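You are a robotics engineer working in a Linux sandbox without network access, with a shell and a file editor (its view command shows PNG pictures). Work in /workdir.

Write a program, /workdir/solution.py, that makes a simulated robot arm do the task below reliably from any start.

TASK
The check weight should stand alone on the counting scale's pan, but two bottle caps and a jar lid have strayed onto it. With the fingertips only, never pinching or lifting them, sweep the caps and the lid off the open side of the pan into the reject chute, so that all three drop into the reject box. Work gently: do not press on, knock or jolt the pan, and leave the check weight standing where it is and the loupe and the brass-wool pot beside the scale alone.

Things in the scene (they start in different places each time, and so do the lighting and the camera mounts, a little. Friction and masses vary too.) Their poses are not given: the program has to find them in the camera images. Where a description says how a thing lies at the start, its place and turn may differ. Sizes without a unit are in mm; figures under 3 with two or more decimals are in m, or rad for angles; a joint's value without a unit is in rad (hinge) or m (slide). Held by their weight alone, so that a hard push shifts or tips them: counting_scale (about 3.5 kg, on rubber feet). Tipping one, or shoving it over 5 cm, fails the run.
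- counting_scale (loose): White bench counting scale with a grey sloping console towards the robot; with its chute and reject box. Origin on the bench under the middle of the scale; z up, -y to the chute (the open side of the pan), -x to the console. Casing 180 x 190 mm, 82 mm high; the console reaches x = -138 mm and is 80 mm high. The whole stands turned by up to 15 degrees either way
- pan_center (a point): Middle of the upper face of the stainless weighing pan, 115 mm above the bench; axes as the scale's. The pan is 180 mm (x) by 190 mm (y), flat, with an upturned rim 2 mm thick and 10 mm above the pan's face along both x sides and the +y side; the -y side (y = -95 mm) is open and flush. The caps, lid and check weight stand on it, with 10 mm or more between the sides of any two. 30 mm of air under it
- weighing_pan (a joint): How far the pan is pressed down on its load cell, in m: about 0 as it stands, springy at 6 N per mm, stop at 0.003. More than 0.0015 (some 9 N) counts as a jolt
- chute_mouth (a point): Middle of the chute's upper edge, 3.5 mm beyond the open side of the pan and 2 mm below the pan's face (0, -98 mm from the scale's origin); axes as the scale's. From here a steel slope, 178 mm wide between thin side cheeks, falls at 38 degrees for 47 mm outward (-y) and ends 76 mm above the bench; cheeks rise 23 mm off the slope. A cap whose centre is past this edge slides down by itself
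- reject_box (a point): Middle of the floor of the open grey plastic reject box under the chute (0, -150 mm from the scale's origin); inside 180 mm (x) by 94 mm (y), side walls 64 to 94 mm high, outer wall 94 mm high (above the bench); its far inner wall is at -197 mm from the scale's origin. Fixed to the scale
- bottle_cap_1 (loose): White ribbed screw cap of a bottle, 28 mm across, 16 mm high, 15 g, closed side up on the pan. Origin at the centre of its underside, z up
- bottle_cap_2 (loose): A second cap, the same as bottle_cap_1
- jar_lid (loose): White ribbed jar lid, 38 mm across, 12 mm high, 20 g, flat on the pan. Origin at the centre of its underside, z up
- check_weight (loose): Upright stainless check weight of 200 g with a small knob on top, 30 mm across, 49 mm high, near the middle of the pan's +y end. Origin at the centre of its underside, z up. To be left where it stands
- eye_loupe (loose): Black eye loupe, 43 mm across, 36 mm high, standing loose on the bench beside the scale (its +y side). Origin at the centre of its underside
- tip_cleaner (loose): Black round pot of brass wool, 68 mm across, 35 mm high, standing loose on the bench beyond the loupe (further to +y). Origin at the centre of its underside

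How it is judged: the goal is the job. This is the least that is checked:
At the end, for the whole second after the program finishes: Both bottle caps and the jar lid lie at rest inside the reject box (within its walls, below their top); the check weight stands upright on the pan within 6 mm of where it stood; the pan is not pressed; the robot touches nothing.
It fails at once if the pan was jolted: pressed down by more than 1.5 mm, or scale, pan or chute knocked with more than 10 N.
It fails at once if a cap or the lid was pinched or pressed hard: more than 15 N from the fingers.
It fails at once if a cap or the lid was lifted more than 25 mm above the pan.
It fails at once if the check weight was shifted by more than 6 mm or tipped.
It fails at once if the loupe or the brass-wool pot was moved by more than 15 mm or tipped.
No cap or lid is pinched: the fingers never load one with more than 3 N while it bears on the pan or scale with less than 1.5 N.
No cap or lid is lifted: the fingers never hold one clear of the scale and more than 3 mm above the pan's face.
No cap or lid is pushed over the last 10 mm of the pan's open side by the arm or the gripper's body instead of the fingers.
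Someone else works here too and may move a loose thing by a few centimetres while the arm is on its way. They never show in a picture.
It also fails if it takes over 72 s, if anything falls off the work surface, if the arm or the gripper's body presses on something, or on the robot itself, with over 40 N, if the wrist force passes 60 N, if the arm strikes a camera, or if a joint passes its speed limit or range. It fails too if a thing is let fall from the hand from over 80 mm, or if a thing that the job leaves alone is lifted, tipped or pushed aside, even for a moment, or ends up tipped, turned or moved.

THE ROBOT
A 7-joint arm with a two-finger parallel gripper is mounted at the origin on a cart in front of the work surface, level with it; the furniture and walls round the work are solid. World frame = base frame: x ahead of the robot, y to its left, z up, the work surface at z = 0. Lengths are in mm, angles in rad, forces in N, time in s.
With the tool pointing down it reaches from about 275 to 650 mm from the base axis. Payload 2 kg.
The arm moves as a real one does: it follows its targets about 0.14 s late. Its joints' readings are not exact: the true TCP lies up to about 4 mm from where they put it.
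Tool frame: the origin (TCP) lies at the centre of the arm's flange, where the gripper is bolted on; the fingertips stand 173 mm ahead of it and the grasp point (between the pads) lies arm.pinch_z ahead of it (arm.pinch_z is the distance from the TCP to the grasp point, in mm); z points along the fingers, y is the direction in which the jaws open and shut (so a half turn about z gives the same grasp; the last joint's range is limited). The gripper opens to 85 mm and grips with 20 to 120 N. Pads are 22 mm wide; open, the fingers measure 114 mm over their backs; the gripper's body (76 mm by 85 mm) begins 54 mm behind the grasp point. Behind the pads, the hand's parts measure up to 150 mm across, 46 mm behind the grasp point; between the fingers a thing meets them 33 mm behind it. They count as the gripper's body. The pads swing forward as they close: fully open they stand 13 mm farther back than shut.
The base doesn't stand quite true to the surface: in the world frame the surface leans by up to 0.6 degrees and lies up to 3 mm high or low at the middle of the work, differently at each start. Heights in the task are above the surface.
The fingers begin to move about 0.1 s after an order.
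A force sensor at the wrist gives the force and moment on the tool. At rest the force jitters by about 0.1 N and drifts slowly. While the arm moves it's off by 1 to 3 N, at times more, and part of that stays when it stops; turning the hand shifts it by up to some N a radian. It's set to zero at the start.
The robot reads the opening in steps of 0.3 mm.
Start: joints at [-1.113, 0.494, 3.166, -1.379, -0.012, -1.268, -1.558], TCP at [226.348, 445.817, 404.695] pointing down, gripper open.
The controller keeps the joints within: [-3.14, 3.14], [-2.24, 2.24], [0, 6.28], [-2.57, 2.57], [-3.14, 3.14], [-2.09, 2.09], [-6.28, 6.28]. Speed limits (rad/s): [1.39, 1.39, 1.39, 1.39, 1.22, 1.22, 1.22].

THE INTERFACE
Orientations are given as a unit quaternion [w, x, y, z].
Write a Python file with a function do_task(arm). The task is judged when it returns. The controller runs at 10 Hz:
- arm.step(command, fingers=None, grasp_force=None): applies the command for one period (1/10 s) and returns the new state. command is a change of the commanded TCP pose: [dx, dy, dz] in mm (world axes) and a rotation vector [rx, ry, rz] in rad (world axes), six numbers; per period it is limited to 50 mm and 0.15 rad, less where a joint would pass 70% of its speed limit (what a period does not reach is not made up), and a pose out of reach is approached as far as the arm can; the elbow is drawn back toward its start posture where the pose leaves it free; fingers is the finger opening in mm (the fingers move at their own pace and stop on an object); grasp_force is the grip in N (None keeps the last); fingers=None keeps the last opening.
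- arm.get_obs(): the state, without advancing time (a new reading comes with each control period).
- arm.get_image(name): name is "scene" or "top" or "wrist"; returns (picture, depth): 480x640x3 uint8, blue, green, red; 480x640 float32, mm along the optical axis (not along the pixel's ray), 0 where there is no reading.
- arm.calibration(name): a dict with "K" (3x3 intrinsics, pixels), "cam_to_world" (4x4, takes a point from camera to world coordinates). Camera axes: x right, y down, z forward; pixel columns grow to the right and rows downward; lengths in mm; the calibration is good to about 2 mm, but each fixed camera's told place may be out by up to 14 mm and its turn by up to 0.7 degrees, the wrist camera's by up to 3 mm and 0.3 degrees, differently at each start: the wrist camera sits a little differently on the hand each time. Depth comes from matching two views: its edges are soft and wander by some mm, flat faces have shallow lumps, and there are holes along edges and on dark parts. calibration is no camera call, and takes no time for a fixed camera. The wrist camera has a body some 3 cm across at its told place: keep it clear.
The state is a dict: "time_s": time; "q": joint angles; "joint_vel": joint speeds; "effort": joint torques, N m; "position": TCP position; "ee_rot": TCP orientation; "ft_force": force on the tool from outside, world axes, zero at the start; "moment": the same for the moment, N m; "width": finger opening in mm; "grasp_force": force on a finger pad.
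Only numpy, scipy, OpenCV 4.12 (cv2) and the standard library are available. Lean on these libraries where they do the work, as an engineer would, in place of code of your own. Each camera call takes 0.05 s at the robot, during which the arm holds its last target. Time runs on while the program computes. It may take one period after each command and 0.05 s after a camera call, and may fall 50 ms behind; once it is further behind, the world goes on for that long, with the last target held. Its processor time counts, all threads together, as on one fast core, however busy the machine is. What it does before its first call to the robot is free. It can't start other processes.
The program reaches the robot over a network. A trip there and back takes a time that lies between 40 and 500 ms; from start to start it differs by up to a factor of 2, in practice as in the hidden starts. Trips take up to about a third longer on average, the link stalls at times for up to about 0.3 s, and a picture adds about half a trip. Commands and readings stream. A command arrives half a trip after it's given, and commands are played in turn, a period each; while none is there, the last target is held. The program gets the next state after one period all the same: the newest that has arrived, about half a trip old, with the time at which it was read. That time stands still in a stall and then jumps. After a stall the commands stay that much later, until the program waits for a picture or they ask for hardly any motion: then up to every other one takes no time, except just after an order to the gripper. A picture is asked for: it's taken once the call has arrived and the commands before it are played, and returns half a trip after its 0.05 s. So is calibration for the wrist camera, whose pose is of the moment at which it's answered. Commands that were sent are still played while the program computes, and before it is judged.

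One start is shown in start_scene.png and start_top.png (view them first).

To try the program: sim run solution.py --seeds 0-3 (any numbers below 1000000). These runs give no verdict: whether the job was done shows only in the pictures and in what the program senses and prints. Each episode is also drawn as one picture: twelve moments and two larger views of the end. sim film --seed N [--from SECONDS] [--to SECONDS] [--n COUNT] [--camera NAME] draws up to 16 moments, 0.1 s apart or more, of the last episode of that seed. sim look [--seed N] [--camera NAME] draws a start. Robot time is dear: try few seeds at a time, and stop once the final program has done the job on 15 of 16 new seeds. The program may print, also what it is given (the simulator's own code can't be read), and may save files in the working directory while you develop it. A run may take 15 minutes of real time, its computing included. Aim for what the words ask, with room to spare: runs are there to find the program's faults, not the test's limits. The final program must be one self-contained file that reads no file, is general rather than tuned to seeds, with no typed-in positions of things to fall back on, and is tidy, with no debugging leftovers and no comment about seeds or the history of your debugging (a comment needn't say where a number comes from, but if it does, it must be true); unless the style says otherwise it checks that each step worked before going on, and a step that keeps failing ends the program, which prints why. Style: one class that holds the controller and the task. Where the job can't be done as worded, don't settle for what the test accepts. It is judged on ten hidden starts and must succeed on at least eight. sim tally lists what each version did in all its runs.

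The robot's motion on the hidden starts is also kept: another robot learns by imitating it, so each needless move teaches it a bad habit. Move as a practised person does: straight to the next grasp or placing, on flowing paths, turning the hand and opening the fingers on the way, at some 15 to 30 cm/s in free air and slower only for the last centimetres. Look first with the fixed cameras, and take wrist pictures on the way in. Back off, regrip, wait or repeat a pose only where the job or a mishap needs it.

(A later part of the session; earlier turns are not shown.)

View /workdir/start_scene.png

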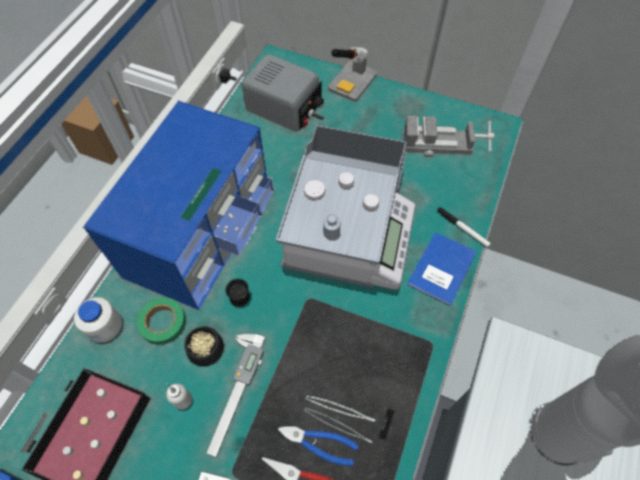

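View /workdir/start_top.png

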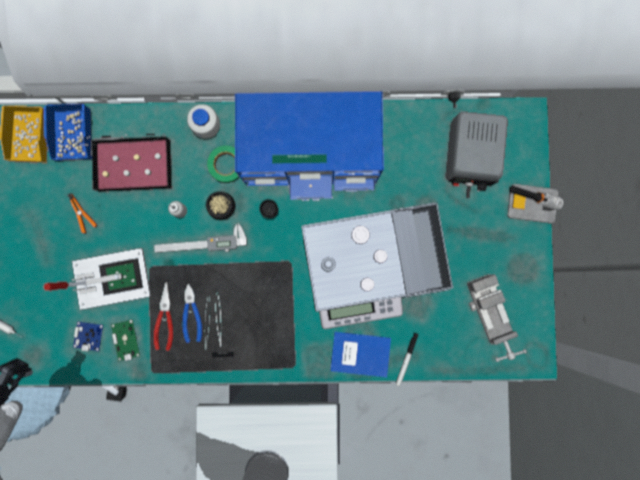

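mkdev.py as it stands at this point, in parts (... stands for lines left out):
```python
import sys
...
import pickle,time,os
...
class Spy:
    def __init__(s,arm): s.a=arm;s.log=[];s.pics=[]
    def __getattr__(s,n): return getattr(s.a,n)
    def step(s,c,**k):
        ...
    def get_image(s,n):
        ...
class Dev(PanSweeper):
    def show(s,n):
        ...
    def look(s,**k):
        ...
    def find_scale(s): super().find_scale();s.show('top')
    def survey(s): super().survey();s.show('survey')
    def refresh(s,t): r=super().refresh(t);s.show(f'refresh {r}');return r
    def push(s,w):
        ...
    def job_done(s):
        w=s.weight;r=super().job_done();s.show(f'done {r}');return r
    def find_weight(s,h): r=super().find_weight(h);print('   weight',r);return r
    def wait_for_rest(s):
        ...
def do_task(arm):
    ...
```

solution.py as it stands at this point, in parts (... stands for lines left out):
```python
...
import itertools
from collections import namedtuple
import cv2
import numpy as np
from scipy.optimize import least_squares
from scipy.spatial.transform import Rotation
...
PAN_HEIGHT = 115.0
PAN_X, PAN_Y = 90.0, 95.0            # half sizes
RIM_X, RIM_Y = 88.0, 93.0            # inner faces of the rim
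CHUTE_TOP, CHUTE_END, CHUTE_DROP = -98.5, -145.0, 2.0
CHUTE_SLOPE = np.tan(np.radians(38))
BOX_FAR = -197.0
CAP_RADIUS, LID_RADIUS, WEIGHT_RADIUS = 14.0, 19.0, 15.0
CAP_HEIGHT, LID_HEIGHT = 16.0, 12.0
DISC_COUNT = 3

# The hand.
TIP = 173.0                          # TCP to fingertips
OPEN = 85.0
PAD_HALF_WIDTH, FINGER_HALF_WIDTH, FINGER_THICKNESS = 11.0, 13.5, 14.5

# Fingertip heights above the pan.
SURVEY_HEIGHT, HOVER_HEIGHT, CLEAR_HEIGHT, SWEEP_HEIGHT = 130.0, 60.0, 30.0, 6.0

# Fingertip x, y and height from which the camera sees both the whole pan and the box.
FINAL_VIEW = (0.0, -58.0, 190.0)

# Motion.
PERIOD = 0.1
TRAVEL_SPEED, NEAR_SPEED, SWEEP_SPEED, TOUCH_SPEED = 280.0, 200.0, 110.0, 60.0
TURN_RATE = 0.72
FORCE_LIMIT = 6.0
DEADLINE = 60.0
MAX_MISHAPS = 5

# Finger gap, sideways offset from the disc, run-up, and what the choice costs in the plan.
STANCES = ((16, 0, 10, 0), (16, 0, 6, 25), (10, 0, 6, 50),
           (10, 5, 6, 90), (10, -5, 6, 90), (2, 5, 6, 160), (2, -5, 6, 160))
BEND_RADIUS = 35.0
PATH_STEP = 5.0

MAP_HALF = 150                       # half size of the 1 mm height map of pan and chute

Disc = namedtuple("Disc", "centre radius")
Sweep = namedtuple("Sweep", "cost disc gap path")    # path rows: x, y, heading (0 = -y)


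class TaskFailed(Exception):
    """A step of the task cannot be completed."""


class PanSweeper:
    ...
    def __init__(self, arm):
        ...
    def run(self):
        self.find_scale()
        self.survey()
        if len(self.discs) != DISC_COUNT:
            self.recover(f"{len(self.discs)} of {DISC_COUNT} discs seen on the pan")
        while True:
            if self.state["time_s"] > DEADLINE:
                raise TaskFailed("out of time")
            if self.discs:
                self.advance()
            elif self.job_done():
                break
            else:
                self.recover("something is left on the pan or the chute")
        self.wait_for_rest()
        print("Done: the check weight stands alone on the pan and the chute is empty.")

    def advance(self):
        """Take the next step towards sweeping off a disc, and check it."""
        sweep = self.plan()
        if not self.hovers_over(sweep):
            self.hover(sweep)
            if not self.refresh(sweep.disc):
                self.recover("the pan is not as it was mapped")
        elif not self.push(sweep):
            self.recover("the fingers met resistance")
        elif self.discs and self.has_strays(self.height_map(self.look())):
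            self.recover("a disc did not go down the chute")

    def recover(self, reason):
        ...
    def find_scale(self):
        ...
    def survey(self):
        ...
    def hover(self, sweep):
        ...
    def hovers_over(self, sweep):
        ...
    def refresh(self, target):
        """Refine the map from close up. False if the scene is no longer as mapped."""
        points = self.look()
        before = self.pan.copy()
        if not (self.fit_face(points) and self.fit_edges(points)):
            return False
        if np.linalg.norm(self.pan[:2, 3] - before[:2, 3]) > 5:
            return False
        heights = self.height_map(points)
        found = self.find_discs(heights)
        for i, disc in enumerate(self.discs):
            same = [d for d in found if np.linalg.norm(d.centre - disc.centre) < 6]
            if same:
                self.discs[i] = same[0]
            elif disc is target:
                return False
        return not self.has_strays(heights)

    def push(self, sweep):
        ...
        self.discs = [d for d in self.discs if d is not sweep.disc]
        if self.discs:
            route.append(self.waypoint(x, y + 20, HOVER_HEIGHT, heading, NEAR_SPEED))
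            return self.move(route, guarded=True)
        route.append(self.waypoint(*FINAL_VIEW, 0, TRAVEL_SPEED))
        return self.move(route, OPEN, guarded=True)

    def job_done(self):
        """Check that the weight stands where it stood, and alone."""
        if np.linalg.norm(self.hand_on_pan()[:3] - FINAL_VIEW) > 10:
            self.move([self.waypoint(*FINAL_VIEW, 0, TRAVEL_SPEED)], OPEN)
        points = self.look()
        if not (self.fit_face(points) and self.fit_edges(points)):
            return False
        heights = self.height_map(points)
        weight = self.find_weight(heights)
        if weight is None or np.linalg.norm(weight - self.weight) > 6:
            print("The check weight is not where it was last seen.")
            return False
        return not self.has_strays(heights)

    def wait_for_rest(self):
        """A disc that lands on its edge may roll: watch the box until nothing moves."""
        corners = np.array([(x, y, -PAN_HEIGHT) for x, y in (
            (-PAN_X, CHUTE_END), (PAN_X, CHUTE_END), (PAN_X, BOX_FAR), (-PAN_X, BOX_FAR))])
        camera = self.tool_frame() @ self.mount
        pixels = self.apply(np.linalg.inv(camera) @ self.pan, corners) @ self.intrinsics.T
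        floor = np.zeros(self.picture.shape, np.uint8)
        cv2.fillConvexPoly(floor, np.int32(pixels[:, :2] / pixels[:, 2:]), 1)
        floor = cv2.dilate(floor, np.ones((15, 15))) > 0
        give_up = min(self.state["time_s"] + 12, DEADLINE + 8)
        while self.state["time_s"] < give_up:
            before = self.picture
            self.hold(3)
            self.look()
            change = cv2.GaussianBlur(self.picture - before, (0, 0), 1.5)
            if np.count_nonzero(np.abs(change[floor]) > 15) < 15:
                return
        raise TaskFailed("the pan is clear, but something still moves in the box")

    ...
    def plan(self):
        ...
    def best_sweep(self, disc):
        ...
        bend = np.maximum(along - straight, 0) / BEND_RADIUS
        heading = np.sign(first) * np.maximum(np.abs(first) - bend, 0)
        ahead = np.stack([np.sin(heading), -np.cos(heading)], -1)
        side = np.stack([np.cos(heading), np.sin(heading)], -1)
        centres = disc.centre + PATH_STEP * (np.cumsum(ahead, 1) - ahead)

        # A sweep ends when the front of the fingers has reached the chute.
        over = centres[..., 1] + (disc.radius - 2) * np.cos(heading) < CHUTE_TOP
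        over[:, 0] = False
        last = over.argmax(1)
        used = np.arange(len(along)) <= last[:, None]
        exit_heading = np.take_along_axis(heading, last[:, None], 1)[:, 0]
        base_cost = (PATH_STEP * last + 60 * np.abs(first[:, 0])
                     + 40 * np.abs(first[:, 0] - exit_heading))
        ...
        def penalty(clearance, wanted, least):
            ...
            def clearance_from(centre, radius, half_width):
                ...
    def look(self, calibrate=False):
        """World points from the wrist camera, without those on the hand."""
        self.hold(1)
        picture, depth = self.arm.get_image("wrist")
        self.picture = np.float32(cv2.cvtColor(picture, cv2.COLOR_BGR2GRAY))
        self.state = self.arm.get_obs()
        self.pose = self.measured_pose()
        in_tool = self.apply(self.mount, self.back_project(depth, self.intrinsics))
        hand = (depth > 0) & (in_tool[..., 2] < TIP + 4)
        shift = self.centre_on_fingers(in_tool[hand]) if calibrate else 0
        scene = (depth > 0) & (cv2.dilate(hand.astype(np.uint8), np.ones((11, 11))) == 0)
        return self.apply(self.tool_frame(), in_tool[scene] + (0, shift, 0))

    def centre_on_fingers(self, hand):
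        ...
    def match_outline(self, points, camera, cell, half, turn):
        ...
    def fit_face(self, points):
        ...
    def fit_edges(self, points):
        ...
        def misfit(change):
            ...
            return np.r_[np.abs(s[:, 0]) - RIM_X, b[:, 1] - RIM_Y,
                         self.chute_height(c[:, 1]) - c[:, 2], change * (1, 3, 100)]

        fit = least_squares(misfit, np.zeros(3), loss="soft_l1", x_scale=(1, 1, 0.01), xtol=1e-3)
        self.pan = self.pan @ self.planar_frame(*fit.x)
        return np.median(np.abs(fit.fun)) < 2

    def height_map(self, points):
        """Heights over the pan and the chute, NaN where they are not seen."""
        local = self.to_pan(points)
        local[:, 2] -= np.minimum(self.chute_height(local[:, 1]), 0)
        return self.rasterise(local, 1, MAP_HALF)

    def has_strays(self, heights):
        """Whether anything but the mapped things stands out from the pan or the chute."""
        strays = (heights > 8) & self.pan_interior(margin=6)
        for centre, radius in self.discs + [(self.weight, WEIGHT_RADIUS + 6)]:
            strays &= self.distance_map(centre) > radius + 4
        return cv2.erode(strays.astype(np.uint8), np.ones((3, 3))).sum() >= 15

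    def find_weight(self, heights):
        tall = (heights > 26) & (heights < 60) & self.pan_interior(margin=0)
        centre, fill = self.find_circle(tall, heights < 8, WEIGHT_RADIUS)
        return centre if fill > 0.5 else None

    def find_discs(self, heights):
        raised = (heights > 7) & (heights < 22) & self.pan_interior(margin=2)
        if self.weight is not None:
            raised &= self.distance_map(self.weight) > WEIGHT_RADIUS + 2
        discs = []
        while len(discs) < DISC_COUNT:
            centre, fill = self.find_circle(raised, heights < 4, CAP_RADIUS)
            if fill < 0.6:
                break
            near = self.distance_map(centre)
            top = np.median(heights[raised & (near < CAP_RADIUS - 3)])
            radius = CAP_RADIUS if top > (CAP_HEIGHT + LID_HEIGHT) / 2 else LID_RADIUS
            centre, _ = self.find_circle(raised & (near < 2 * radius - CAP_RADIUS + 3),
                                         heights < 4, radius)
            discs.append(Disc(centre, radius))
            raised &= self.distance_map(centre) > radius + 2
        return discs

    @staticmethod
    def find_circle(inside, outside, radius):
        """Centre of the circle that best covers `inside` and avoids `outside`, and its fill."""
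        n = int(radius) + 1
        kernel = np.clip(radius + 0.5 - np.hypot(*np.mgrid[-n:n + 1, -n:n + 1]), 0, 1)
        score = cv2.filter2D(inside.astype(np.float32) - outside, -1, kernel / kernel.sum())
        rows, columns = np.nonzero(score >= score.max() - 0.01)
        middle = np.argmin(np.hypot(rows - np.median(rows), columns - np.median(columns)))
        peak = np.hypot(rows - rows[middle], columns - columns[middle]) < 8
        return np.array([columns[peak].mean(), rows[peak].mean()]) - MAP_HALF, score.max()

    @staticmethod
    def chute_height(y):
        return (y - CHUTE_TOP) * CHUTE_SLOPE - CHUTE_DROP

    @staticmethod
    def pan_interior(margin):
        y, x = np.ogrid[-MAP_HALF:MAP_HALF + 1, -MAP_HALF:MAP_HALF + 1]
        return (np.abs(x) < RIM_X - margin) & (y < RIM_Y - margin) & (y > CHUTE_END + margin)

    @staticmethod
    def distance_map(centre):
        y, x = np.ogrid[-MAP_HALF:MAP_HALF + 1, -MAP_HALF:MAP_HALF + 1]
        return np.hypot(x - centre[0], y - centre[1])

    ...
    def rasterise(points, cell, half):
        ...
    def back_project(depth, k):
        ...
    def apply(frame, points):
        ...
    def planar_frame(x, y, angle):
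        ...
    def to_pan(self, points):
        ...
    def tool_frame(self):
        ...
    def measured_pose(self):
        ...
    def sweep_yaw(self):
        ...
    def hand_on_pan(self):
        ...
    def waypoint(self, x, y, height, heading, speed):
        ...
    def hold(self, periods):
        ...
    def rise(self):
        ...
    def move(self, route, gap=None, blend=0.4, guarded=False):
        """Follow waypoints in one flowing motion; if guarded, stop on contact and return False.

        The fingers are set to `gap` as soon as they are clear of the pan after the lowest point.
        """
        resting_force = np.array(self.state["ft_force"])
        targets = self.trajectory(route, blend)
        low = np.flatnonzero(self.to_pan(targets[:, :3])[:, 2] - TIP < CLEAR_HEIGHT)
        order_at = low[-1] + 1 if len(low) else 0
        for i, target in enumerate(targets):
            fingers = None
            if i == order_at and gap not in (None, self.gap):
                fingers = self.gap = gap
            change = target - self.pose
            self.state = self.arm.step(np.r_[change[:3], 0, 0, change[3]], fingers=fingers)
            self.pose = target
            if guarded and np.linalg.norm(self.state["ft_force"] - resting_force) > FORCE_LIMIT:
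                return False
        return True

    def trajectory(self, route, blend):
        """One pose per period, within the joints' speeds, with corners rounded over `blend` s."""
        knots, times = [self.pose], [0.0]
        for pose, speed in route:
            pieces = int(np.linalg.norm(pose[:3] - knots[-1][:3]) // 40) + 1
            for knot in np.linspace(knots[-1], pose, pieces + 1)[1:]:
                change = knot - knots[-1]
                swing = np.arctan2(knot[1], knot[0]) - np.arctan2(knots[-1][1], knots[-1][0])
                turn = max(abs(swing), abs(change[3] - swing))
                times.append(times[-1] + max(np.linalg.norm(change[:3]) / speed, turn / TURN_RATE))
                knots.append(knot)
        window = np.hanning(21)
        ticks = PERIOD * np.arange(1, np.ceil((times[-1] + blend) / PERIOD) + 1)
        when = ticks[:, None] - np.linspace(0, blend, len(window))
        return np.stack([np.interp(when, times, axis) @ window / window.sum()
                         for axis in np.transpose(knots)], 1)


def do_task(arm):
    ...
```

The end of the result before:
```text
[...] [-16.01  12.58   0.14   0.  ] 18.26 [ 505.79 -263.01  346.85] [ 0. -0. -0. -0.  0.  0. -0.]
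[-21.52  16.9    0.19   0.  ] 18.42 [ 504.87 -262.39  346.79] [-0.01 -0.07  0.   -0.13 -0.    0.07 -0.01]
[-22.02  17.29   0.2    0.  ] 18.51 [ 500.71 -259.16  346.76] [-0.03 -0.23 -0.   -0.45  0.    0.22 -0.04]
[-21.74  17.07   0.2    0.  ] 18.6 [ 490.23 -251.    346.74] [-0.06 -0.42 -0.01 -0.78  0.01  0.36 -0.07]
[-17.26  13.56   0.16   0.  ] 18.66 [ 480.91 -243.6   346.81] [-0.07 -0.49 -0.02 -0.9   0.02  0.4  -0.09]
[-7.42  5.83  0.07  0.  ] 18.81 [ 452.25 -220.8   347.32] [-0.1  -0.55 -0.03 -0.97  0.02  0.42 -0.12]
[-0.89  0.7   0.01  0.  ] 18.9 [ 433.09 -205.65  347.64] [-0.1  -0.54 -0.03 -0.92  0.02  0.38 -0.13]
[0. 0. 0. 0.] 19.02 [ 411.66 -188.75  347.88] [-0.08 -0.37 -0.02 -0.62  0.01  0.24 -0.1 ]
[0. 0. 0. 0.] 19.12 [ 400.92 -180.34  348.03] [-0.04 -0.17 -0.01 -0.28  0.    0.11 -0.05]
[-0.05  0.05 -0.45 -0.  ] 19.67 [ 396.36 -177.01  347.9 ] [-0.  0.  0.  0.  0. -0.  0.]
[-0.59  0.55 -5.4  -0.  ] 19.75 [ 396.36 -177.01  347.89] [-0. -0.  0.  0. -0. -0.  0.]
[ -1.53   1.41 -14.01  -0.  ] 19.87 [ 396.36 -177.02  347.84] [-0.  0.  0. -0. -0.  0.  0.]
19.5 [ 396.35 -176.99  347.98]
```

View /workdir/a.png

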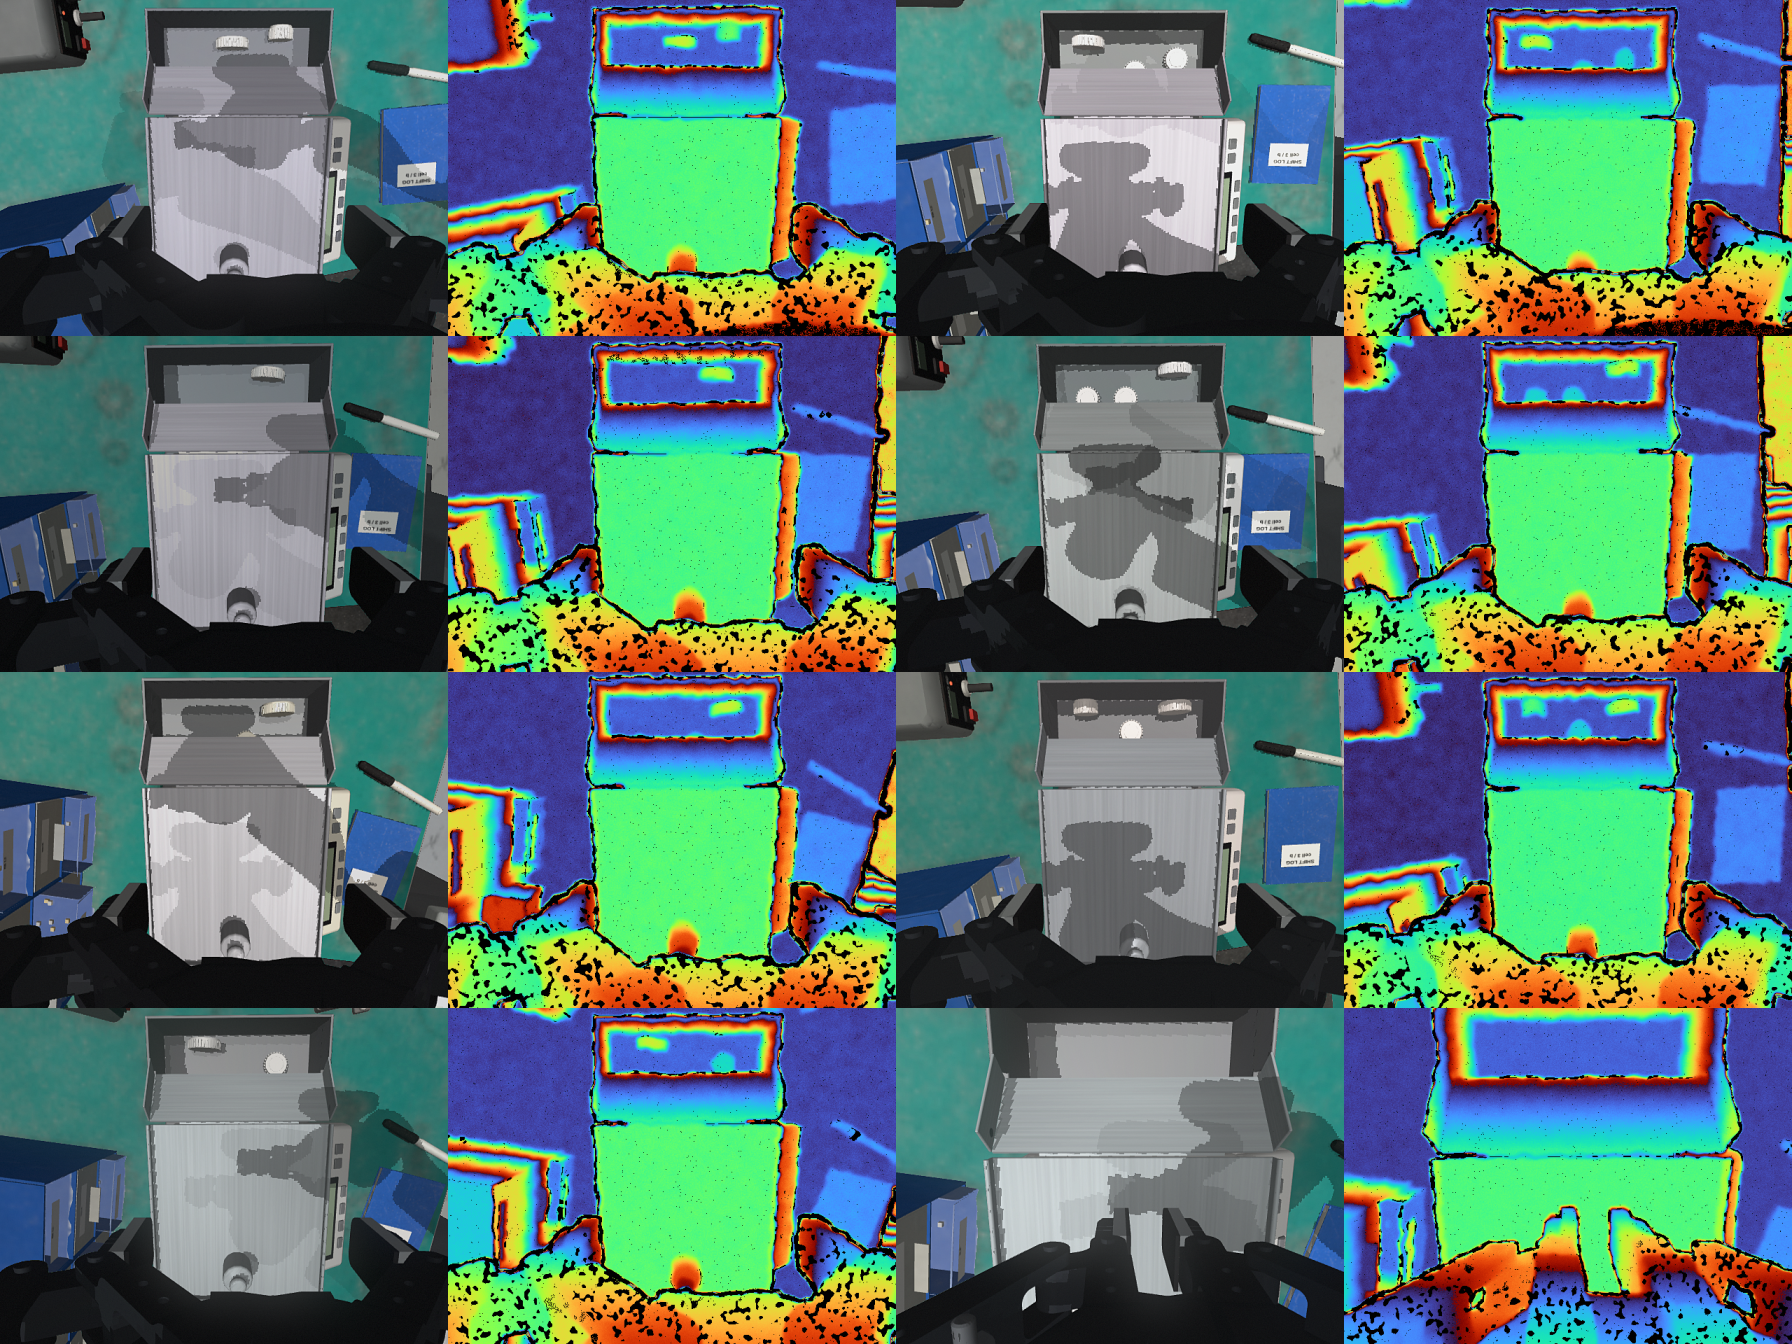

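```bash
cd /workdir; sim film --seed 6 --from 16.7 --to 18.2 --n 16 --camera wrist; python3 - <<'E'
import pickle,numpy as np,cv2
R=[]
for f in ('14208979','14247101'):
    d=pickle.load(open(f'data/r{f}.pkl','rb'));P=d['pics'][7:]
    print([(p['o']['time_s'],p['o']['position'].round(2)) for p in P])
    g=[np.float32(cv2.cvtColor(p['im'],6))[:130,190:500] for p in P]
    R.append(np.hstack(g));R.append(np.hstack([g[0]*0]+[np.clip(abs(cv2.GaussianBlur(b-a,(0,0),1.5))*8,0,255) for a,b in zip(g,g[1:])]))
cv2.imwrite('a.png',np.vstack(R))
E
```

View /workdir/a.png

```text
picture: /workdir/pics/part_0_6.png
[(22.65, array([ 453.36, -274.99,  474.5 ])), (23.375, array([ 453.31, -275.1 ,  474.32])), (24.1, array([ 453.31, -275.1 ,  474.32])), (25.0583, array([ 453.31, -275.1 ,  474.32]))]
[(23.5417, array([ 493.91, -281.47,  480.2 ])), (24.1917, array([ 494.  , -281.54,  479.6 ])), (24.825, array([ 494.  , -281.54,  479.6 ])), (25.8167, array([ 494.  , -281.54,  479.6 ]))]
[ WARN:0@0.040] global loadsave.cpp:1063 imwrite_ Unsupported depth image for selected encoder is fallbacked to CV_8U.
```

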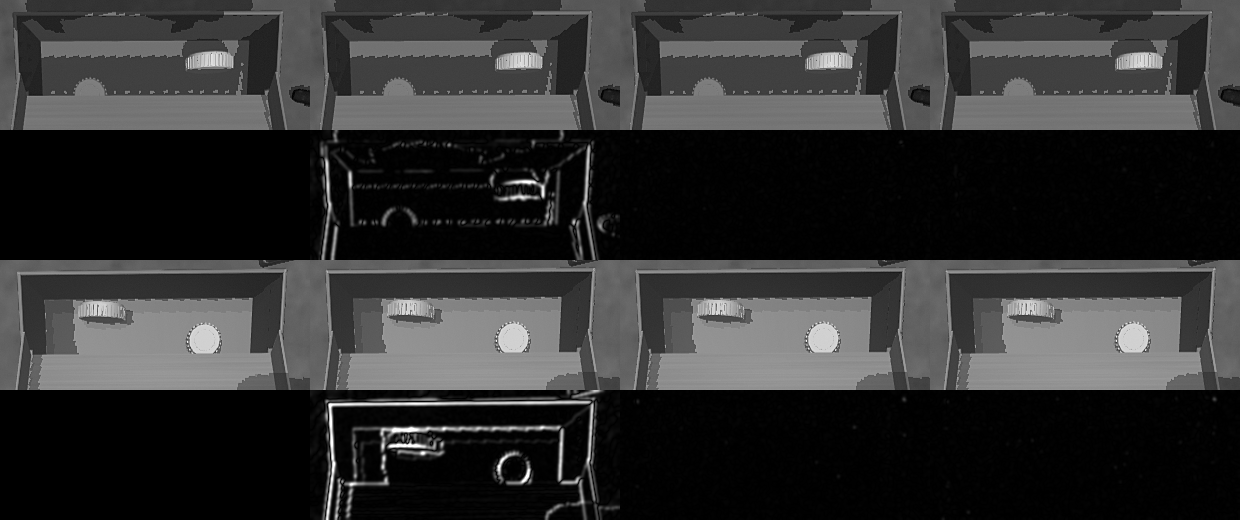

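View /workdir/pics/part_0_6.png

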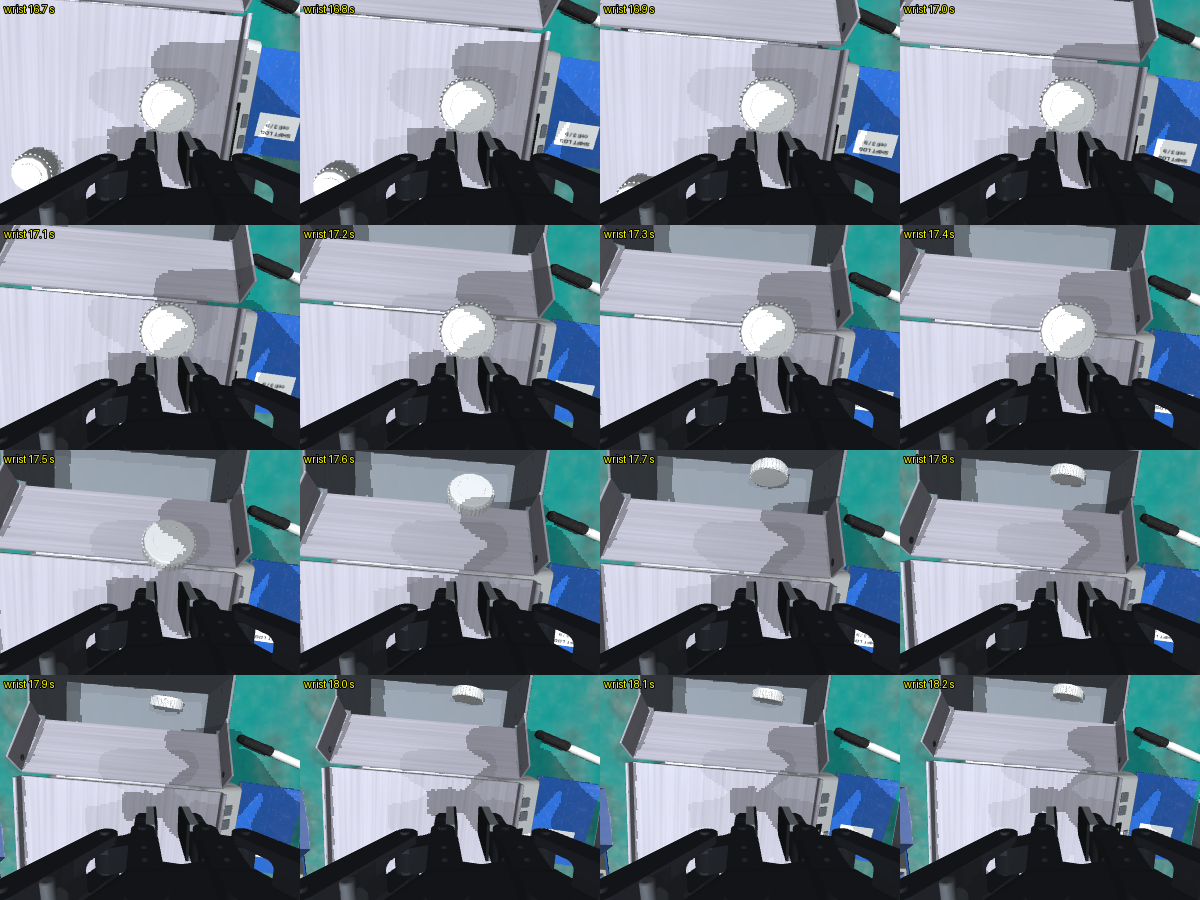

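```bash
cd /workdir; sim film --seed 6 --from 21.7 --to 22.8 --n 12 --camera wrist
```

```text
picture: /workdir/pics/part_1_6.png
```

View /workdir/pics/part_1_6.png

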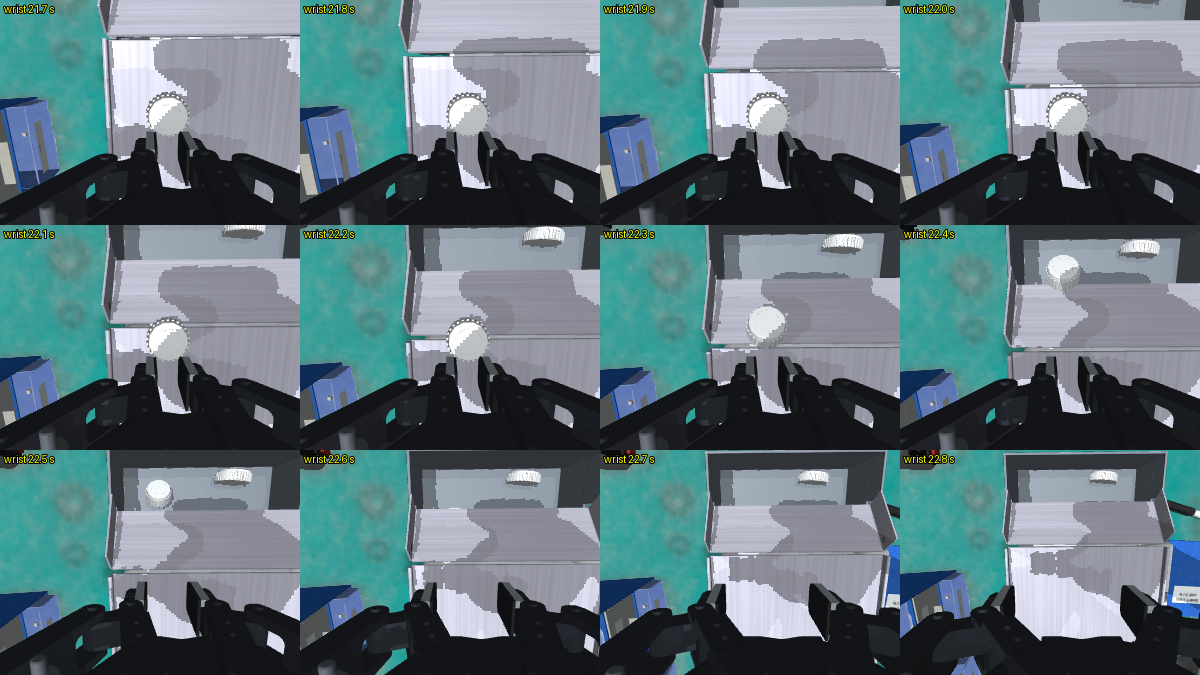

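```bash
cd /workdir; python3 - <<'E'
s=open('solution.py').read()
def rep(a,b):
    global s
    assert s.count(a)==1,a
    s=s.replace(a,b)
def between(a,b,new):
    global s
    i=s.index(a);j=s.index(b,i);s=s[:i]+new+s[j:]
rep("130.0, 60.0, 30.0, 6.0","130.0, 60.0, 35.0, 7.0")
rep("(0.0, -58.0, 190.0)","(0.0, -34.0, 190.0)")
rep("TURN_RATE = 0.72\n","TURN_RATE = 0.72                     # of the base joint and of the last joint\nSTRETCH_SPEED = 200.0                # towards or away from the base axis\n")
rep('''                times.append(times[-1] + max(np.linalg.norm(change[:3]) / speed, turn / TURN_RATE))
''','''                stretch = abs(np.linalg.norm(knot[:2]) - np.linalg.norm(knots[-1][:2]))
                times.append(times[-1] + max(np.linalg.norm(change[:3]) / speed,
                                             turn / TURN_RATE, stretch / STRETCH_SPEED))
''')
rep('''            elif self.job_done():
                break
            else:
                self.recover("something is left on the pan or the chute")
''','''            elif fault := self.final_fault():
                self.recover(fault)
            else:
                break
''')
between("    def job_done","    def wait_for_rest",'''    def final_fault(self):
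        """What is wrong, unless the weight stands where it stood, and alone."""
        if np.linalg.norm(self.hand_on_pan()[:3] - FINAL_VIEW) > 10:
            self.move([self.waypoint(*FINAL_VIEW, 0, TRAVEL_SPEED)], OPEN)
        self.hold(2)
        points = self.look()
        if not (self.fit_face(points) and self.fit_edges(points)):
            return "the pan is not where it was mapped"
        heights = self.height_map(points)
        weight = self.find_weight(heights)
        if weight is None or np.linalg.norm(weight - self.weight) > 6:
            return "the check weight is not where it was mapped"
        return "something is left on the pan or the chute" if self.has_strays(heights) else None

''')
rep("            self.hold(3)\n","")
rep('''        self.state = self.arm.get_obs()
        self.pose = self.measured_pose()
        in_tool''','''        self.state = self.arm.get_obs()
        for _ in range(10):                  # the link may still be delivering older readings
            if np.abs(self.state["joint_vel"]).max() < 0.08:
                break
            self.hold(1)
        self.pose = self.measured_pose()
        in_tool''')
rep("(disc.radius - 2) * np.cos(heading) < CHUTE_TOP","(disc.radius - 1) * np.cos(heading) < CHUTE_TOP - 1")
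rep("order_at = low[-1] + 1 if len(low) else 0","clear_at = low[-1] + 1 if len(low) else 0")
rep("if i == order_at and","if i == clear_at and")
rep('''            if guarded and np.linalg.norm(self.state["ft_force"] - resting_force) > FORCE_LIMIT:
''','''            force = np.linalg.norm(self.state["ft_force"] - resting_force)
            if guarded and i < clear_at and force > FORCE_LIMIT:
''')
open('solution.py','w').write(s)
m=open('mkdev.py').read()
m=m.replace("def job_done","def final_fault").replace("super().job_done()","super().final_fault()")
open('mkdev.py','w').write(m)
E
cat > off3.py <<'E'
import pickle,glob,numpy as np,time
from solution import *
np.set_printoptions(precision=1,suppress=True,linewidth=200)
# stray counts and state speeds on recorded pictures
for f in sorted(glob.glob('data/r142*.pkl')):
    d=pickle.load(open(f,'rb'));s=PanSweeper.__new__(PanSweeper);out=[];V=[]
    class A:
        def get_obs(a): return p['o']
        def get_image(a,n): return p['im'],p['dep']
        def step(a,*x,**k): return p['o']
    s.arm=A()
    for k,p in enumerate(d['pics'][1:8],1):
        s.intrinsics=p['K'];s.mount=p['mount'];s.state=p['o'];s.pan=d['pics'][k+1]['pan']
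        h=s.height_map(s.look());V.append(abs(p['o']['joint_vel']).max().round(3))
        if k==1:s.weight=s.find_weight(h);D=s.find_discs(h)
        st=(h>8)&s.pan_interior(6)
        for c,r in D+[(s.weight,21)]: st&=s.distance_map(c)>r+4
        # the weight, had it been unexpected
        w=(h>8)&(s.distance_map(s.weight)<25)
        out.append((int(st.sum()),int(w.sum()),int(cv2.erode(w.astype('u1'),np.ones((3,3))).sum())))
    print(out,max(V))
rng=np.random.default_rng(0);bad=0;N=300;costs=[];tm=0
for n in range(N):
    R=rng.permutation([14.,14,19])
    C=[np.array([rng.uniform(48,56),rng.uniform(-25,25)]),np.array([-rng.uniform(48,56),rng.uniform(-25,25)]),np.array([rng.uniform(-6,6),rng.uniform(-58,-40)]),np.array([rng.uniform(-4,4),rng.uniform(54,62)])];RR=[*R,15]
    while 1:
        i=rng.integers(4);a=rng.uniform(0,6.3);c=C[i]+rng.uniform(20,45)*np.array([np.cos(a),np.sin(a)])
        if abs(c[0])+RR[i]<87 and -85<c[1]<92-RR[i] and all(np.linalg.norm(c-C[j])>RR[i]+RR[j]+4 for j in range(4) if j!=i):break
    C[i]=c;s.weight=C[3];s.discs=[Disc(C[j],R[j]) for j in range(3)];s.pan=np.eye(4);s.pose=np.array([0,0,300,np.pi/2]);s.gap=85
    try:
        while s.discs:
            t=time.process_time();w=s.plan();tm=max(tm,time.process_time()-t);costs.append((w.gap,round(abs(np.degrees(w.path[0,2])))));s.discs=[x for x in s.discs if x is not w.disc];s.gap=w.gap;s.pose[:2]=w.path[-1,:2]
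    except TaskFailed: bad+=1;print('bad',s.weight,s.discs)
import collections;print(bad,N,tm,sorted(collections.Counter(costs).items()))
E
OPENBLAS_NUM_THREADS=1 python3 off3.py
```

```text
[(43, 845, 458), (26, 39, 7), (4, 0, 0), (54, 427, 262), (14, 0, 0), (20, 774, 497), (92, 622, 288)] 0.029
[(55, 822, 404), (49, 13, 0), (36, 0, 0), (35, 59, 0), (34, 0, 0), (39, 877, 504), (41, 131, 16)] 0.032
[(77, 794, 424), (39, 46, 5), (1, 0, 0), (39, 103, 4), (47, 0, 0), (29, 609, 384), (86, 330, 161)] 0.018
[(93, 704, 452), (9, 1, 0), (54, 0, 0), (25, 605, 340), (78, 0, 0), (94, 832, 521), (54, 469, 201)] 0.057
[(34, 754, 407), (5, 4, 0), (38, 0, 0), (36, 75, 16), (56, 0, 0), (21, 726, 430), (53, 332, 138)] 0.032
[(30, 798, 432), (8, 3, 0), (26, 0, 0), (25, 877, 541), (17, 0, 0), (57, 873, 522), (62, 525, 236)] 0.024
[(60, 817, 445), (13, 56, 0), (45, 0, 0), (30, 39, 0), (31, 0, 0), (12, 470, 296), (60, 398, 152)] 0.036
[(57, 794, 410), (27, 41, 0), (18, 0, 0), (18, 39, 0), (23, 0, 0), (23, 130, 34), (48, 459, 226)] 0.02
bad [31.4 44.7] [Disc(centre=array([48. , 12.2]), radius=np.float64(14.0))]
bad [-2.4 57.5] [Disc(centre=array([-40.9,  53.7]), radius=np.float64(14.0))]
bad [38.7 65.7] [Disc(centre=array([55.1, 19.1]), radius=np.float64(19.0))]
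bad [-35.4  52.7] [Disc(centre=array([-55.5,  21.5]), radius=np.float64(14.0))]
bad [-2.3 61.7] [Disc(centre=array([30.7, 50.9]), radius=np.float64(14.0))]
bad [-34.5  60.3] [Disc(centre=array([-48.3,  15.6]), radius=np.float64(19.0))]
bad [ 0.1 61.8] [Disc(centre=array([49.9, 56.5]), radius=np.float64(14.0))]
bad [ 2.8 57.2] [Disc(centre=array([64.2, 48.9]), radius=np.float64(19.0))]
bad [-40.1  47.3] [Disc(centre=array([-54. ,   8.3]), radius=np.float64(19.0))]
9 300 0.012766134999999679 [((2, 0), 6), ((2, 10), 9), ((2, 15), 4), ((2, 20), 8), ((2, 30), 3), ((2, 45), 1), ((2, 90), 1), ((10, 0), 31), ((10, 5), 5), ((10, 10), 10), ((10, 15), 9), ((10, 20), 10), ((10, 30), 6), ((10, 45), 4), ((10, 60), 2), ((16, 0), 611), ((16, 5), 51), ((16, 10), 22), ((16, 15), 24), ((16, 20), 19), ((16, 30), 25), ((16, 45), 27), ((16, 60), 3)]
```

```bash
cd /workdir; python3 - <<'E'
s=open('solution.py').read()
def rep(a,b):
    global s
    assert s.count(a)==1,a
    s=s.replace(a,b)
def between(a,b,new):
    global s
    i=s.index(a);j=s.index(b,i);s=s[:i]+new+s[j:]
between("    def height_map","    def find_weight",'''    def above_surface(self, points):
        """Points in the pan frame, with z counted from the pan or the chute beneath them."""
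        local = self.to_pan(points)
        local[:, 2] -= np.minimum(self.chute_height(local[:, 1]), 0)
        return local

    def height_map(self, points):
        """Heights over the pan and the chute, NaN where they are not seen."""
        return self.rasterise(self.above_surface(points), 1, MAP_HALF)

    def count_strays(self, points):
        """How many points stand out from pan or chute without belonging to a mapped thing."""
        local = self.above_surface(points)
        strays = local[(local[:, 2] > 8) & self.within_rim(*local.T[:2], margin=6), :2]
        for centre, radius in self.discs + [(self.weight, WEIGHT_RADIUS + 5)]:
            strays = strays[np.linalg.norm(strays - centre, axis=1) > radius + 5]
        return len(strays)

''')
between("    @staticmethod\n    def pan_interior","    @staticmethod\n    def rasterise",'''    @staticmethod
    def within_rim(x, y, margin):
        return (np.abs(x) < RIM_X - margin) & (y < RIM_Y - margin) & (y > CHUTE_END + margin)

    @staticmethod
    def distance_map(centre):
        return np.hypot(MAP_X - centre[0], MAP_Y - centre[1])

''')
rep("self.pan_interior(margin=0)","self.within_rim(MAP_X, MAP_Y, margin=0)")
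rep("self.pan_interior(margin=2)","self.within_rim(MAP_X, MAP_Y, margin=2)")
rep("of pan and chute\n","of pan and chute\nMAP_Y, MAP_X = np.ogrid[-MAP_HALF:MAP_HALF + 1, -MAP_HALF:MAP_HALF + 1]\nSTRAY_POINTS = 350                   # fewer unexplained depth points than this are noise\n")
rep("self.has_strays(self.height_map(self.look()))","self.count_strays(self.look()) > STRAY_POINTS")
rep("return not self.has_strays(heights)","return self.count_strays(points) <= STRAY_POINTS")
rep('''        heights = self.height_map(points)
        found = self.find_discs(heights)''','''        found = self.find_discs(self.height_map(points))''')
rep('''        heights = self.height_map(points)
        weight = self.find_weight(heights)''','''        weight = self.find_weight(self.height_map(points))''')
rep('''        return "something is left on the pan or the chute" if self.has_strays(heights) else None
''','''        if self.count_strays(points) > STRAY_POINTS:
            return "something is left on the pan or the chute"
        return None
''')
open('solution.py','w').write(s)
E
cat > off4.py <<'E'
import pickle,glob,numpy as np,time
from solution import *
T=[]
for f in sorted(glob.glob('data/r14*.pkl')):
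    d=pickle.load(open(f,'rb'));s=PanSweeper.__new__(PanSweeper);out=[]
    if len(d['pics'])<8: continue
    class A:
        def get_obs(a): return p['o']
        def get_image(a,n): return p['im'],p['dep']
        def step(a,*x,**k): return p['o']
    s.arm=A()
    for k,p in enumerate(d['pics'][1:8],1):
        s.intrinsics=p['K'];s.mount=p['mount'];s.state=p['o'];s.pan=d['pics'][min(k+1,len(d['pics'])-1)]['pan']
        pts=s.look();h=s.height_map(pts)
        if k==1:s.weight=s.find_weight(h);s.discs=s.find_discs(h)
        a=s.count_strays(pts);w=s.weight;s.weight=w+200;out.append((a,s.count_strays(pts)));s.weight=w
    print(out)
    c=d['top'];s.pan=d['pics'][1]['pan'].copy()
    g=np.array([[-130,-130,0],[130,-130,0],[130,130,0],[-130,130,0.]]);px=s.apply(np.linalg.inv(c['cam_to_world'])@s.pan,g)@c['K'].T
    im=cv2.warpPerspective(d['pics'][0]['im'],cv2.getPerspectiveTransform(np.float32(px[:,:2]/px[:,2:]),np.float32(g[:,:2]+130)),(260,260))
    for cc,r in s.discs+[(s.weight,15)]:cv2.circle(im,tuple(np.int32(cc+130).tolist()),int(r),(0,0,255),1)
    cv2.rectangle(im,(40,35),(220,225),(0,0,255));T.append(im)
T+=[T[0]*0]*(-len(T)%4)
cv2.imwrite('a.png',np.vstack([np.hstack(T[i:i+4]) for i in range(0,len(T),4)]))
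E
python3 off4.py
```

View /workdir/a.png

```text
[(84, 2858), (75, 656), (0, 0), (31, 577), (12, 12), (75, 5665), (3, 3)]
[(104, 3098), (28, 30), (5, 5), (34, 2259), (1, 1), (38, 2553), (3, 3)]
[(55, 3040), (15, 283), (0, 0), (18, 2367), (1, 1), (65, 6113), (1, 1)]
[(57, 2817), (36, 267), (5, 5), (78, 4355), (16, 16), (25, 5291), (102, 2053)]
[(71, 3111), (76, 89), (46, 46), (54, 321), (42, 42), (49, 6007), (50, 801)]
[(100, 3108), (56, 362), (0, 0), (52, 1281), (61, 61), (41, 5148), (104, 1345)]
[(113, 3172), (16, 17), (73, 73), (27, 4719), (107, 107), (114, 6217), (57, 1757)]
[(43, 2764), (5, 10), (49, 49), (44, 872), (67, 67), (34, 5249), (63, 1341)]
[(36, 3014), (8, 17), (37, 37), (31, 5554), (21, 21), (75, 6017), (65, 1810)]
[(76, 3000), (20, 489), (58, 58), (35, 201), (43, 43), (14, 4407), (63, 1577)]
[(68, 3023), (38, 252), (22, 22), (23, 353), (27, 27), (31, 1741), (54, 1759)]
```

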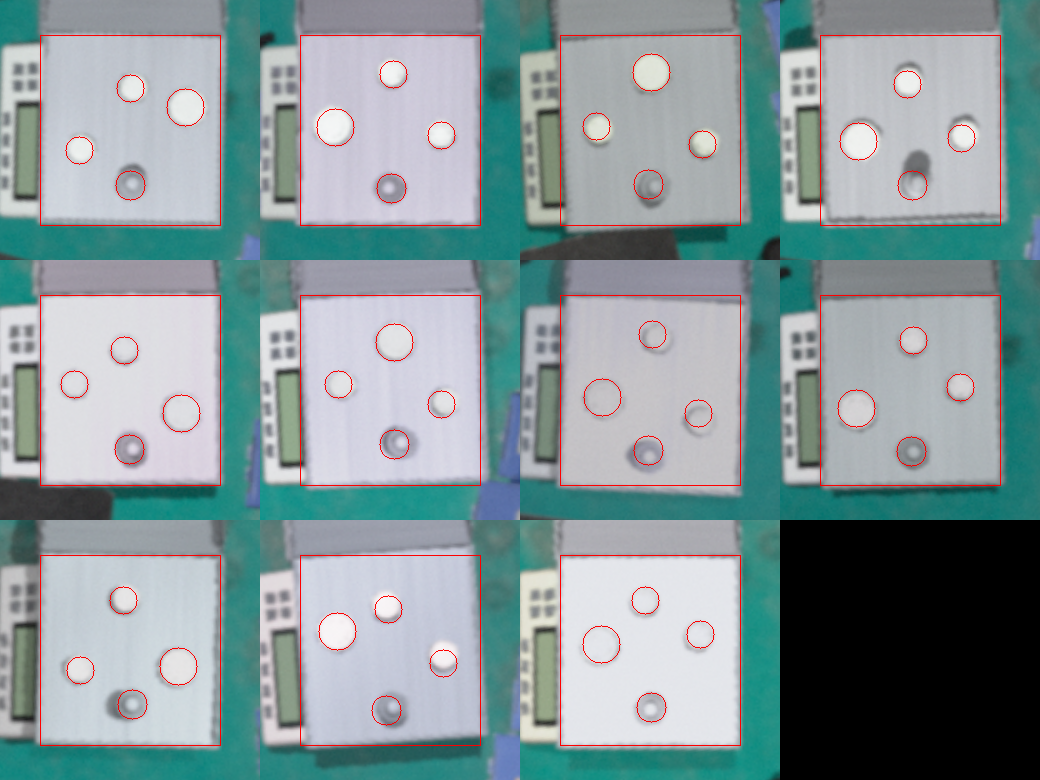

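```bash
cd /workdir; sed -i 's/STRAY_POINTS = 350 /STRAY_POINTS = 300 /' solution.py; python3 mkdev.py; cp dev.py fault.py; cat >> fault.py <<'E'
Base=Dev; ALL=STANCES
class Dev(Base):
    shifted=False;missed=False
    def plan(s):
        global STANCES
        STANCES=ALL
        if len(s.discs)==3:
            d=min(s.discs,key=lambda d:abs(d.centre[0]));w=s.weight;s.weight=d.centre+(2,d.radius+27)
            r=s.best_sweep(d);s.weight=w
            if np.isfinite(r.cost): return r
        if len(s.discs)==2:
            STANCES=((10,5,6,0),(10,-5,6,0))
        if len(s.discs)==1 and not s.shifted:
            s.shifted=True;s.discs=[Disc(s.discs[0].centre+(0,-25),s.discs[0].radius)]
        return super().plan()
    def push(s,w):
        if len(s.discs)==1 and not s.missed:
            s.missed=True;w=w._replace(path=w.path[:10])
        return super().push(w)
E
sim run fault.py --seeds 11-13
```

```text
seed 11: ran (31.18 s, 0.69 s of it while the program computed)
  peaks (forces smoothed over 0.04 s; joint_speed as a share of its limit): {'wrist_N': 2.09, 'joint_speed': 0.7}
  printed:
    0.0 top pan [ 450.  -230.   109.4] -12.0 w None []
       weight [ 2.3 56.7]
    4.3 survey pan [ 462.8 -221.9  111.4] -13.1 w [ 2.3 56.7] [([6.0, -46.0], 19), ([53.2, -10.6], 14), ([-54.7, 22.3], 14)]
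    6.8 refresh True pan [ 460.6 -222.9  111. ] -13.0 w [ 2.3 56.7] [([5.5, -46.0], 19), ([53.8, -10.2], 14), ([-54.7, 22.3], 14)]
       push [  5.5 -46. ] gap 10 cost 308 head [60.  0.]
       minh 7.0 dF [0.8 1.  1. ]
    12.0 refresh True pan [ 463.5 -223.4  111.8] -13.2 w [ 2.3 56.7] [([53.0, -10.0], 14), ([-53.7, 21.3], 14)]
       push [ 53. -10.] gap 10 cost 106 head [0. 0.]
       minh 6.8 dF [0.7 1.5 1.5]
    16.6 refresh False pan [ 462.6 -221.9  110.7] -12.9 w [ 2.3 56.7] [([-53.7, -3.7], 14)]
    Looking again: the pan is not as it was mapped.
       weight [ 2.3 56.7]
    18.0 survey pan [ 462.8 -221.9  111.5] -12.9 w [ 2.3 56.7] [([-55.0, 21.8], 14)]
    19.3 refresh True pan [ 463.1 -221.8  110.6] -12.9 w [ 2.3 56.7] [([-54.4, 22.2], 14)]
       push [-54.4  22.2] gap 16 cost 135 head [0. 0.]
       minh 6.9 dF [1.2 0.7 0.9]
       lost [ 1.  -0.8  3.6  0. ]
       weight [ 2.  57.5]
    22.2 done something is left on the pan or the chute pan [ 462.3 -222.   111.8] -13.2 w [ 2.3 56.7] []
    Looking again: something is left on the pan or the chute.
       weight [ 2.5 56.5]
    23.6 survey pan [ 463.1 -221.9  111.6] -13.0 w [ 2.5 56.5] [([-55.5, -16.5], 14)]
       lost [-1.   0.6 -1.4  0. ]
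    24.8 refresh True pan [ 463.  -221.8  110.8] -12.8 w [ 2.5 56.5] [([-55.0, -15.5], 14)]
       push [-55.  -15.5] gap 16 cost 100 head [0. 0.]
       minh 6.9 dF [1.6 1.1 1.9]
       weight [ 3.  56.5]
    28.5 done None pan [ 462.3 -222.   111.9] -13.2 w [ 2.5 56.5] []
       rest after 0.4 1
       later change 0
    Done: the check weight stands alone on the pan and the chute is empty.
    /workdir/data/r14429210.pkl mount [-57.2  12.   19.2]
seed 12: ran (32.9 s, 0.84 s of it while the program computed)
  peaks (forces smoothed over 0.04 s; joint_speed as a share of its limit): {'wrist_N': 2.05, 'joint_speed': 0.7}
  printed:
    0.0 top pan [ 460. -210.  103.] -10.0 w None []
       weight [ 3.5 54.5]
    4.5 survey pan [ 459.  -216.6  116.9] -8.6 w [ 3.5 54.5] [([4.7, -43.3], 19), ([48.8, -12.2], 14), ([-53.6, -13.2], 14)]
    7.3 refresh True pan [ 459.1 -216.2  117.1] -8.6 w [ 3.5 54.5] [([4.5, -42.0], 19), ([48.5, -11.5], 14), ([-53.6, -13.2], 14)]
       push [  4.5 -42. ] gap 10 cost 384 head [60.  0.]
       minh 6.9 dF [0.9 1.  1.5]
    12.9 refresh True pan [ 458.9 -217.6  117.1] -8.6 w [ 3.5 54.5] [([48.6, -11.8], 14), ([-52.5, -13.5], 14)]
       push [ 48.6 -11.8] gap 10 cost 105 head [0. 0.]
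       minh 6.8 dF [1.  1.  1.4]
    17.5 refresh False pan [ 458.7 -216.4  116.8] -8.9 w [ 3.5 54.5] [([-52.5, -38.5], 14)]
    Looking again: the pan is not as it was mapped.
       weight [ 3.  54.5]
    19.0 survey pan [ 458.5 -216.7  116.9] -8.8 w [ 3.  54.5] [([-53.0, -14.0], 14)]
       lost [-0.9  0.4 -1.1  0. ]
    20.4 refresh True pan [ 458.6 -217.   116.9] -9.1 w [ 3.  54.5] [([-52.7, -13.3], 14)]
       push [-52.7 -13.3] gap 16 cost 100 head [0. 0.]
       minh 7.0 dF [1.2 1.2 1.2]
       lost [ 0.7 -0.   2.3 -0. ]
       weight [ 3.5 54. ]
    23.5 done something is left on the pan or the chute pan [ 458.3 -216.3  116.9] -8.8 w [ 3.  54.5] []
    Looking again: something is left on the pan or the chute.
       weight [ 3.5 54.5]
    24.9 survey pan [ 458.6 -216.7  117. ] -8.7 w [ 3.5 54.5] [([-53.5, -54.0], 14)]
    26.4 refresh True pan [ 458.7 -216.4  117. ] -9.0 w [ 3.5 54.5] [([-52.5, -53.5], 14)]
       push [-52.5 -53.5] gap 16 cost 60 head [0. 0.]
       minh 7.0 dF [1.5 1.2 1.6]
       weight [ 3. 54.]
    29.8 done None pan [ 458.4 -216.5  116.9] -8.8 w [ 3.5 54.5] []
       rest after 0.5 1
       later change 0
    Done: the check weight stands alone on the pan and the chute is empty.
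    /workdir/data/r14428350.pkl mount [-57.2  10.9  19.2]
seed 13: ran (36.21 s, 0.78 s of it while the program computed)
  peaks (forces smoothed over 0.04 s; joint_speed as a share of its limit): {'wrist_N': 1.54, 'joint_speed': 0.7}
  printed:
    0.0 top pan [ 500.  -210.   125.5] -6.0 w None []
       weight [ 3.  56.5]
    4.4 survey pan [ 487.1 -214.1  116.6] -6.4 w [ 3.  56.5] [([48.3, -3.3], 19), ([5.0, -39.5], 14), ([-55.0, 22.2], 14)]
    7.1 refresh True pan [ 487.1 -214.1  116.1] -6.3 w [ 3.  56.5] [([48.5, -2.5], 19), ([4.5, -40.0], 14), ([-55.0, 22.2], 14)]
       push [  4.5 -40. ] gap 2 cost 374 head [60.  0.]
       minh 6.9 dF [1.2 1.2 1.4]
    12.6 refresh True pan [ 487.7 -215.3  116.6] -6.3 w [ 3.  56.5] [([48.0, -2.5], 19), ([-54.7, 22.3], 14)]
       push [48.  -2.5] gap 10 cost 120 head [0. 0.]
       minh 6.8 dF [0.7 0.9 1.3]
    17.5 refresh False pan [ 486.8 -214.8  115.7] -6.4 w [ 3.  56.5] [([-54.7, -2.7], 14)]
    Looking again: the pan is not as it was mapped.
       weight [ 3.  56.5]
    19.1 survey pan [ 486.8 -214.1  116.4] -6.3 w [ 3.  56.5] [([-55.8, 22.2], 14)]
       lost [-1.3  1.3 -1.6 -0. ]
    20.5 refresh True pan [ 487.3 -214.1  115.8] -6.4 w [ 3.  56.5] [([-55.5, 22.5], 14)]
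       push [-55.5  22.5] gap 16 cost 140 head [0. 0.]
       minh 6.9 dF [1.3 0.8 1.2]
       lost [ 2.  -1.4  6.6  0. ]
       weight [ 3.5 56. ]
    23.6 done something is left on the pan or the chute pan [ 486.  -214.1  116.6] -6.3 w [ 3.  56.5] []
    Looking again: something is left on the pan or the chute.
       weight [ 2.5 56.5]
    25.0 survey pan [ 487.3 -214.2  116.3] -6.5 w [ 2.5 56.5] [([-56.7, -17.3], 14)]
       lost [-1.8  0.9 -2.3  0. ]
    26.5 refresh False pan [ 488.  -206.2  115.9] -6.3 w [ 2.5 56.5] [([-56.7, -17.3], 14)]
    Looking again: the pan is not as it was mapped.
       weight [ 2.7 56.7]
    28.0 survey pan [ 487.1 -214.1  116.5] -6.2 w [ 2.7 56.7] [([-57.3, -16.3], 14)]
       lost [-1.8  0.5 -2.   0. ]
    29.4 refresh True pan [ 487.1 -214.3  115.8] -6.3 w [ 2.7 56.7] [([-56.3, -15.7], 14)]
       push [-56.3 -15.7] gap 16 cost 100 head [0. 0.]
       minh 6.9 dF [1.2 0.8 1.5]
       weight [ 3.5 56. ]
    33.1 done None pan [ 486.2 -214.3  116.6] -6.3 w [ 2.7 56.7] []
       rest after 0.6 1
       later change 0
    Done: the check weight stands alone on the pan and the chute is empty.
    /workdir/data/r14433574.pkl mount [-57.2  12.6  19.2]
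seed 11 drawn, picture: /workdir/pics/film_22_11.png
seed 12 drawn, picture: /workdir/pics/film_22_12.png
seed 13 drawn, picture: /workdir/pics/film_22_13.png
3 run
```

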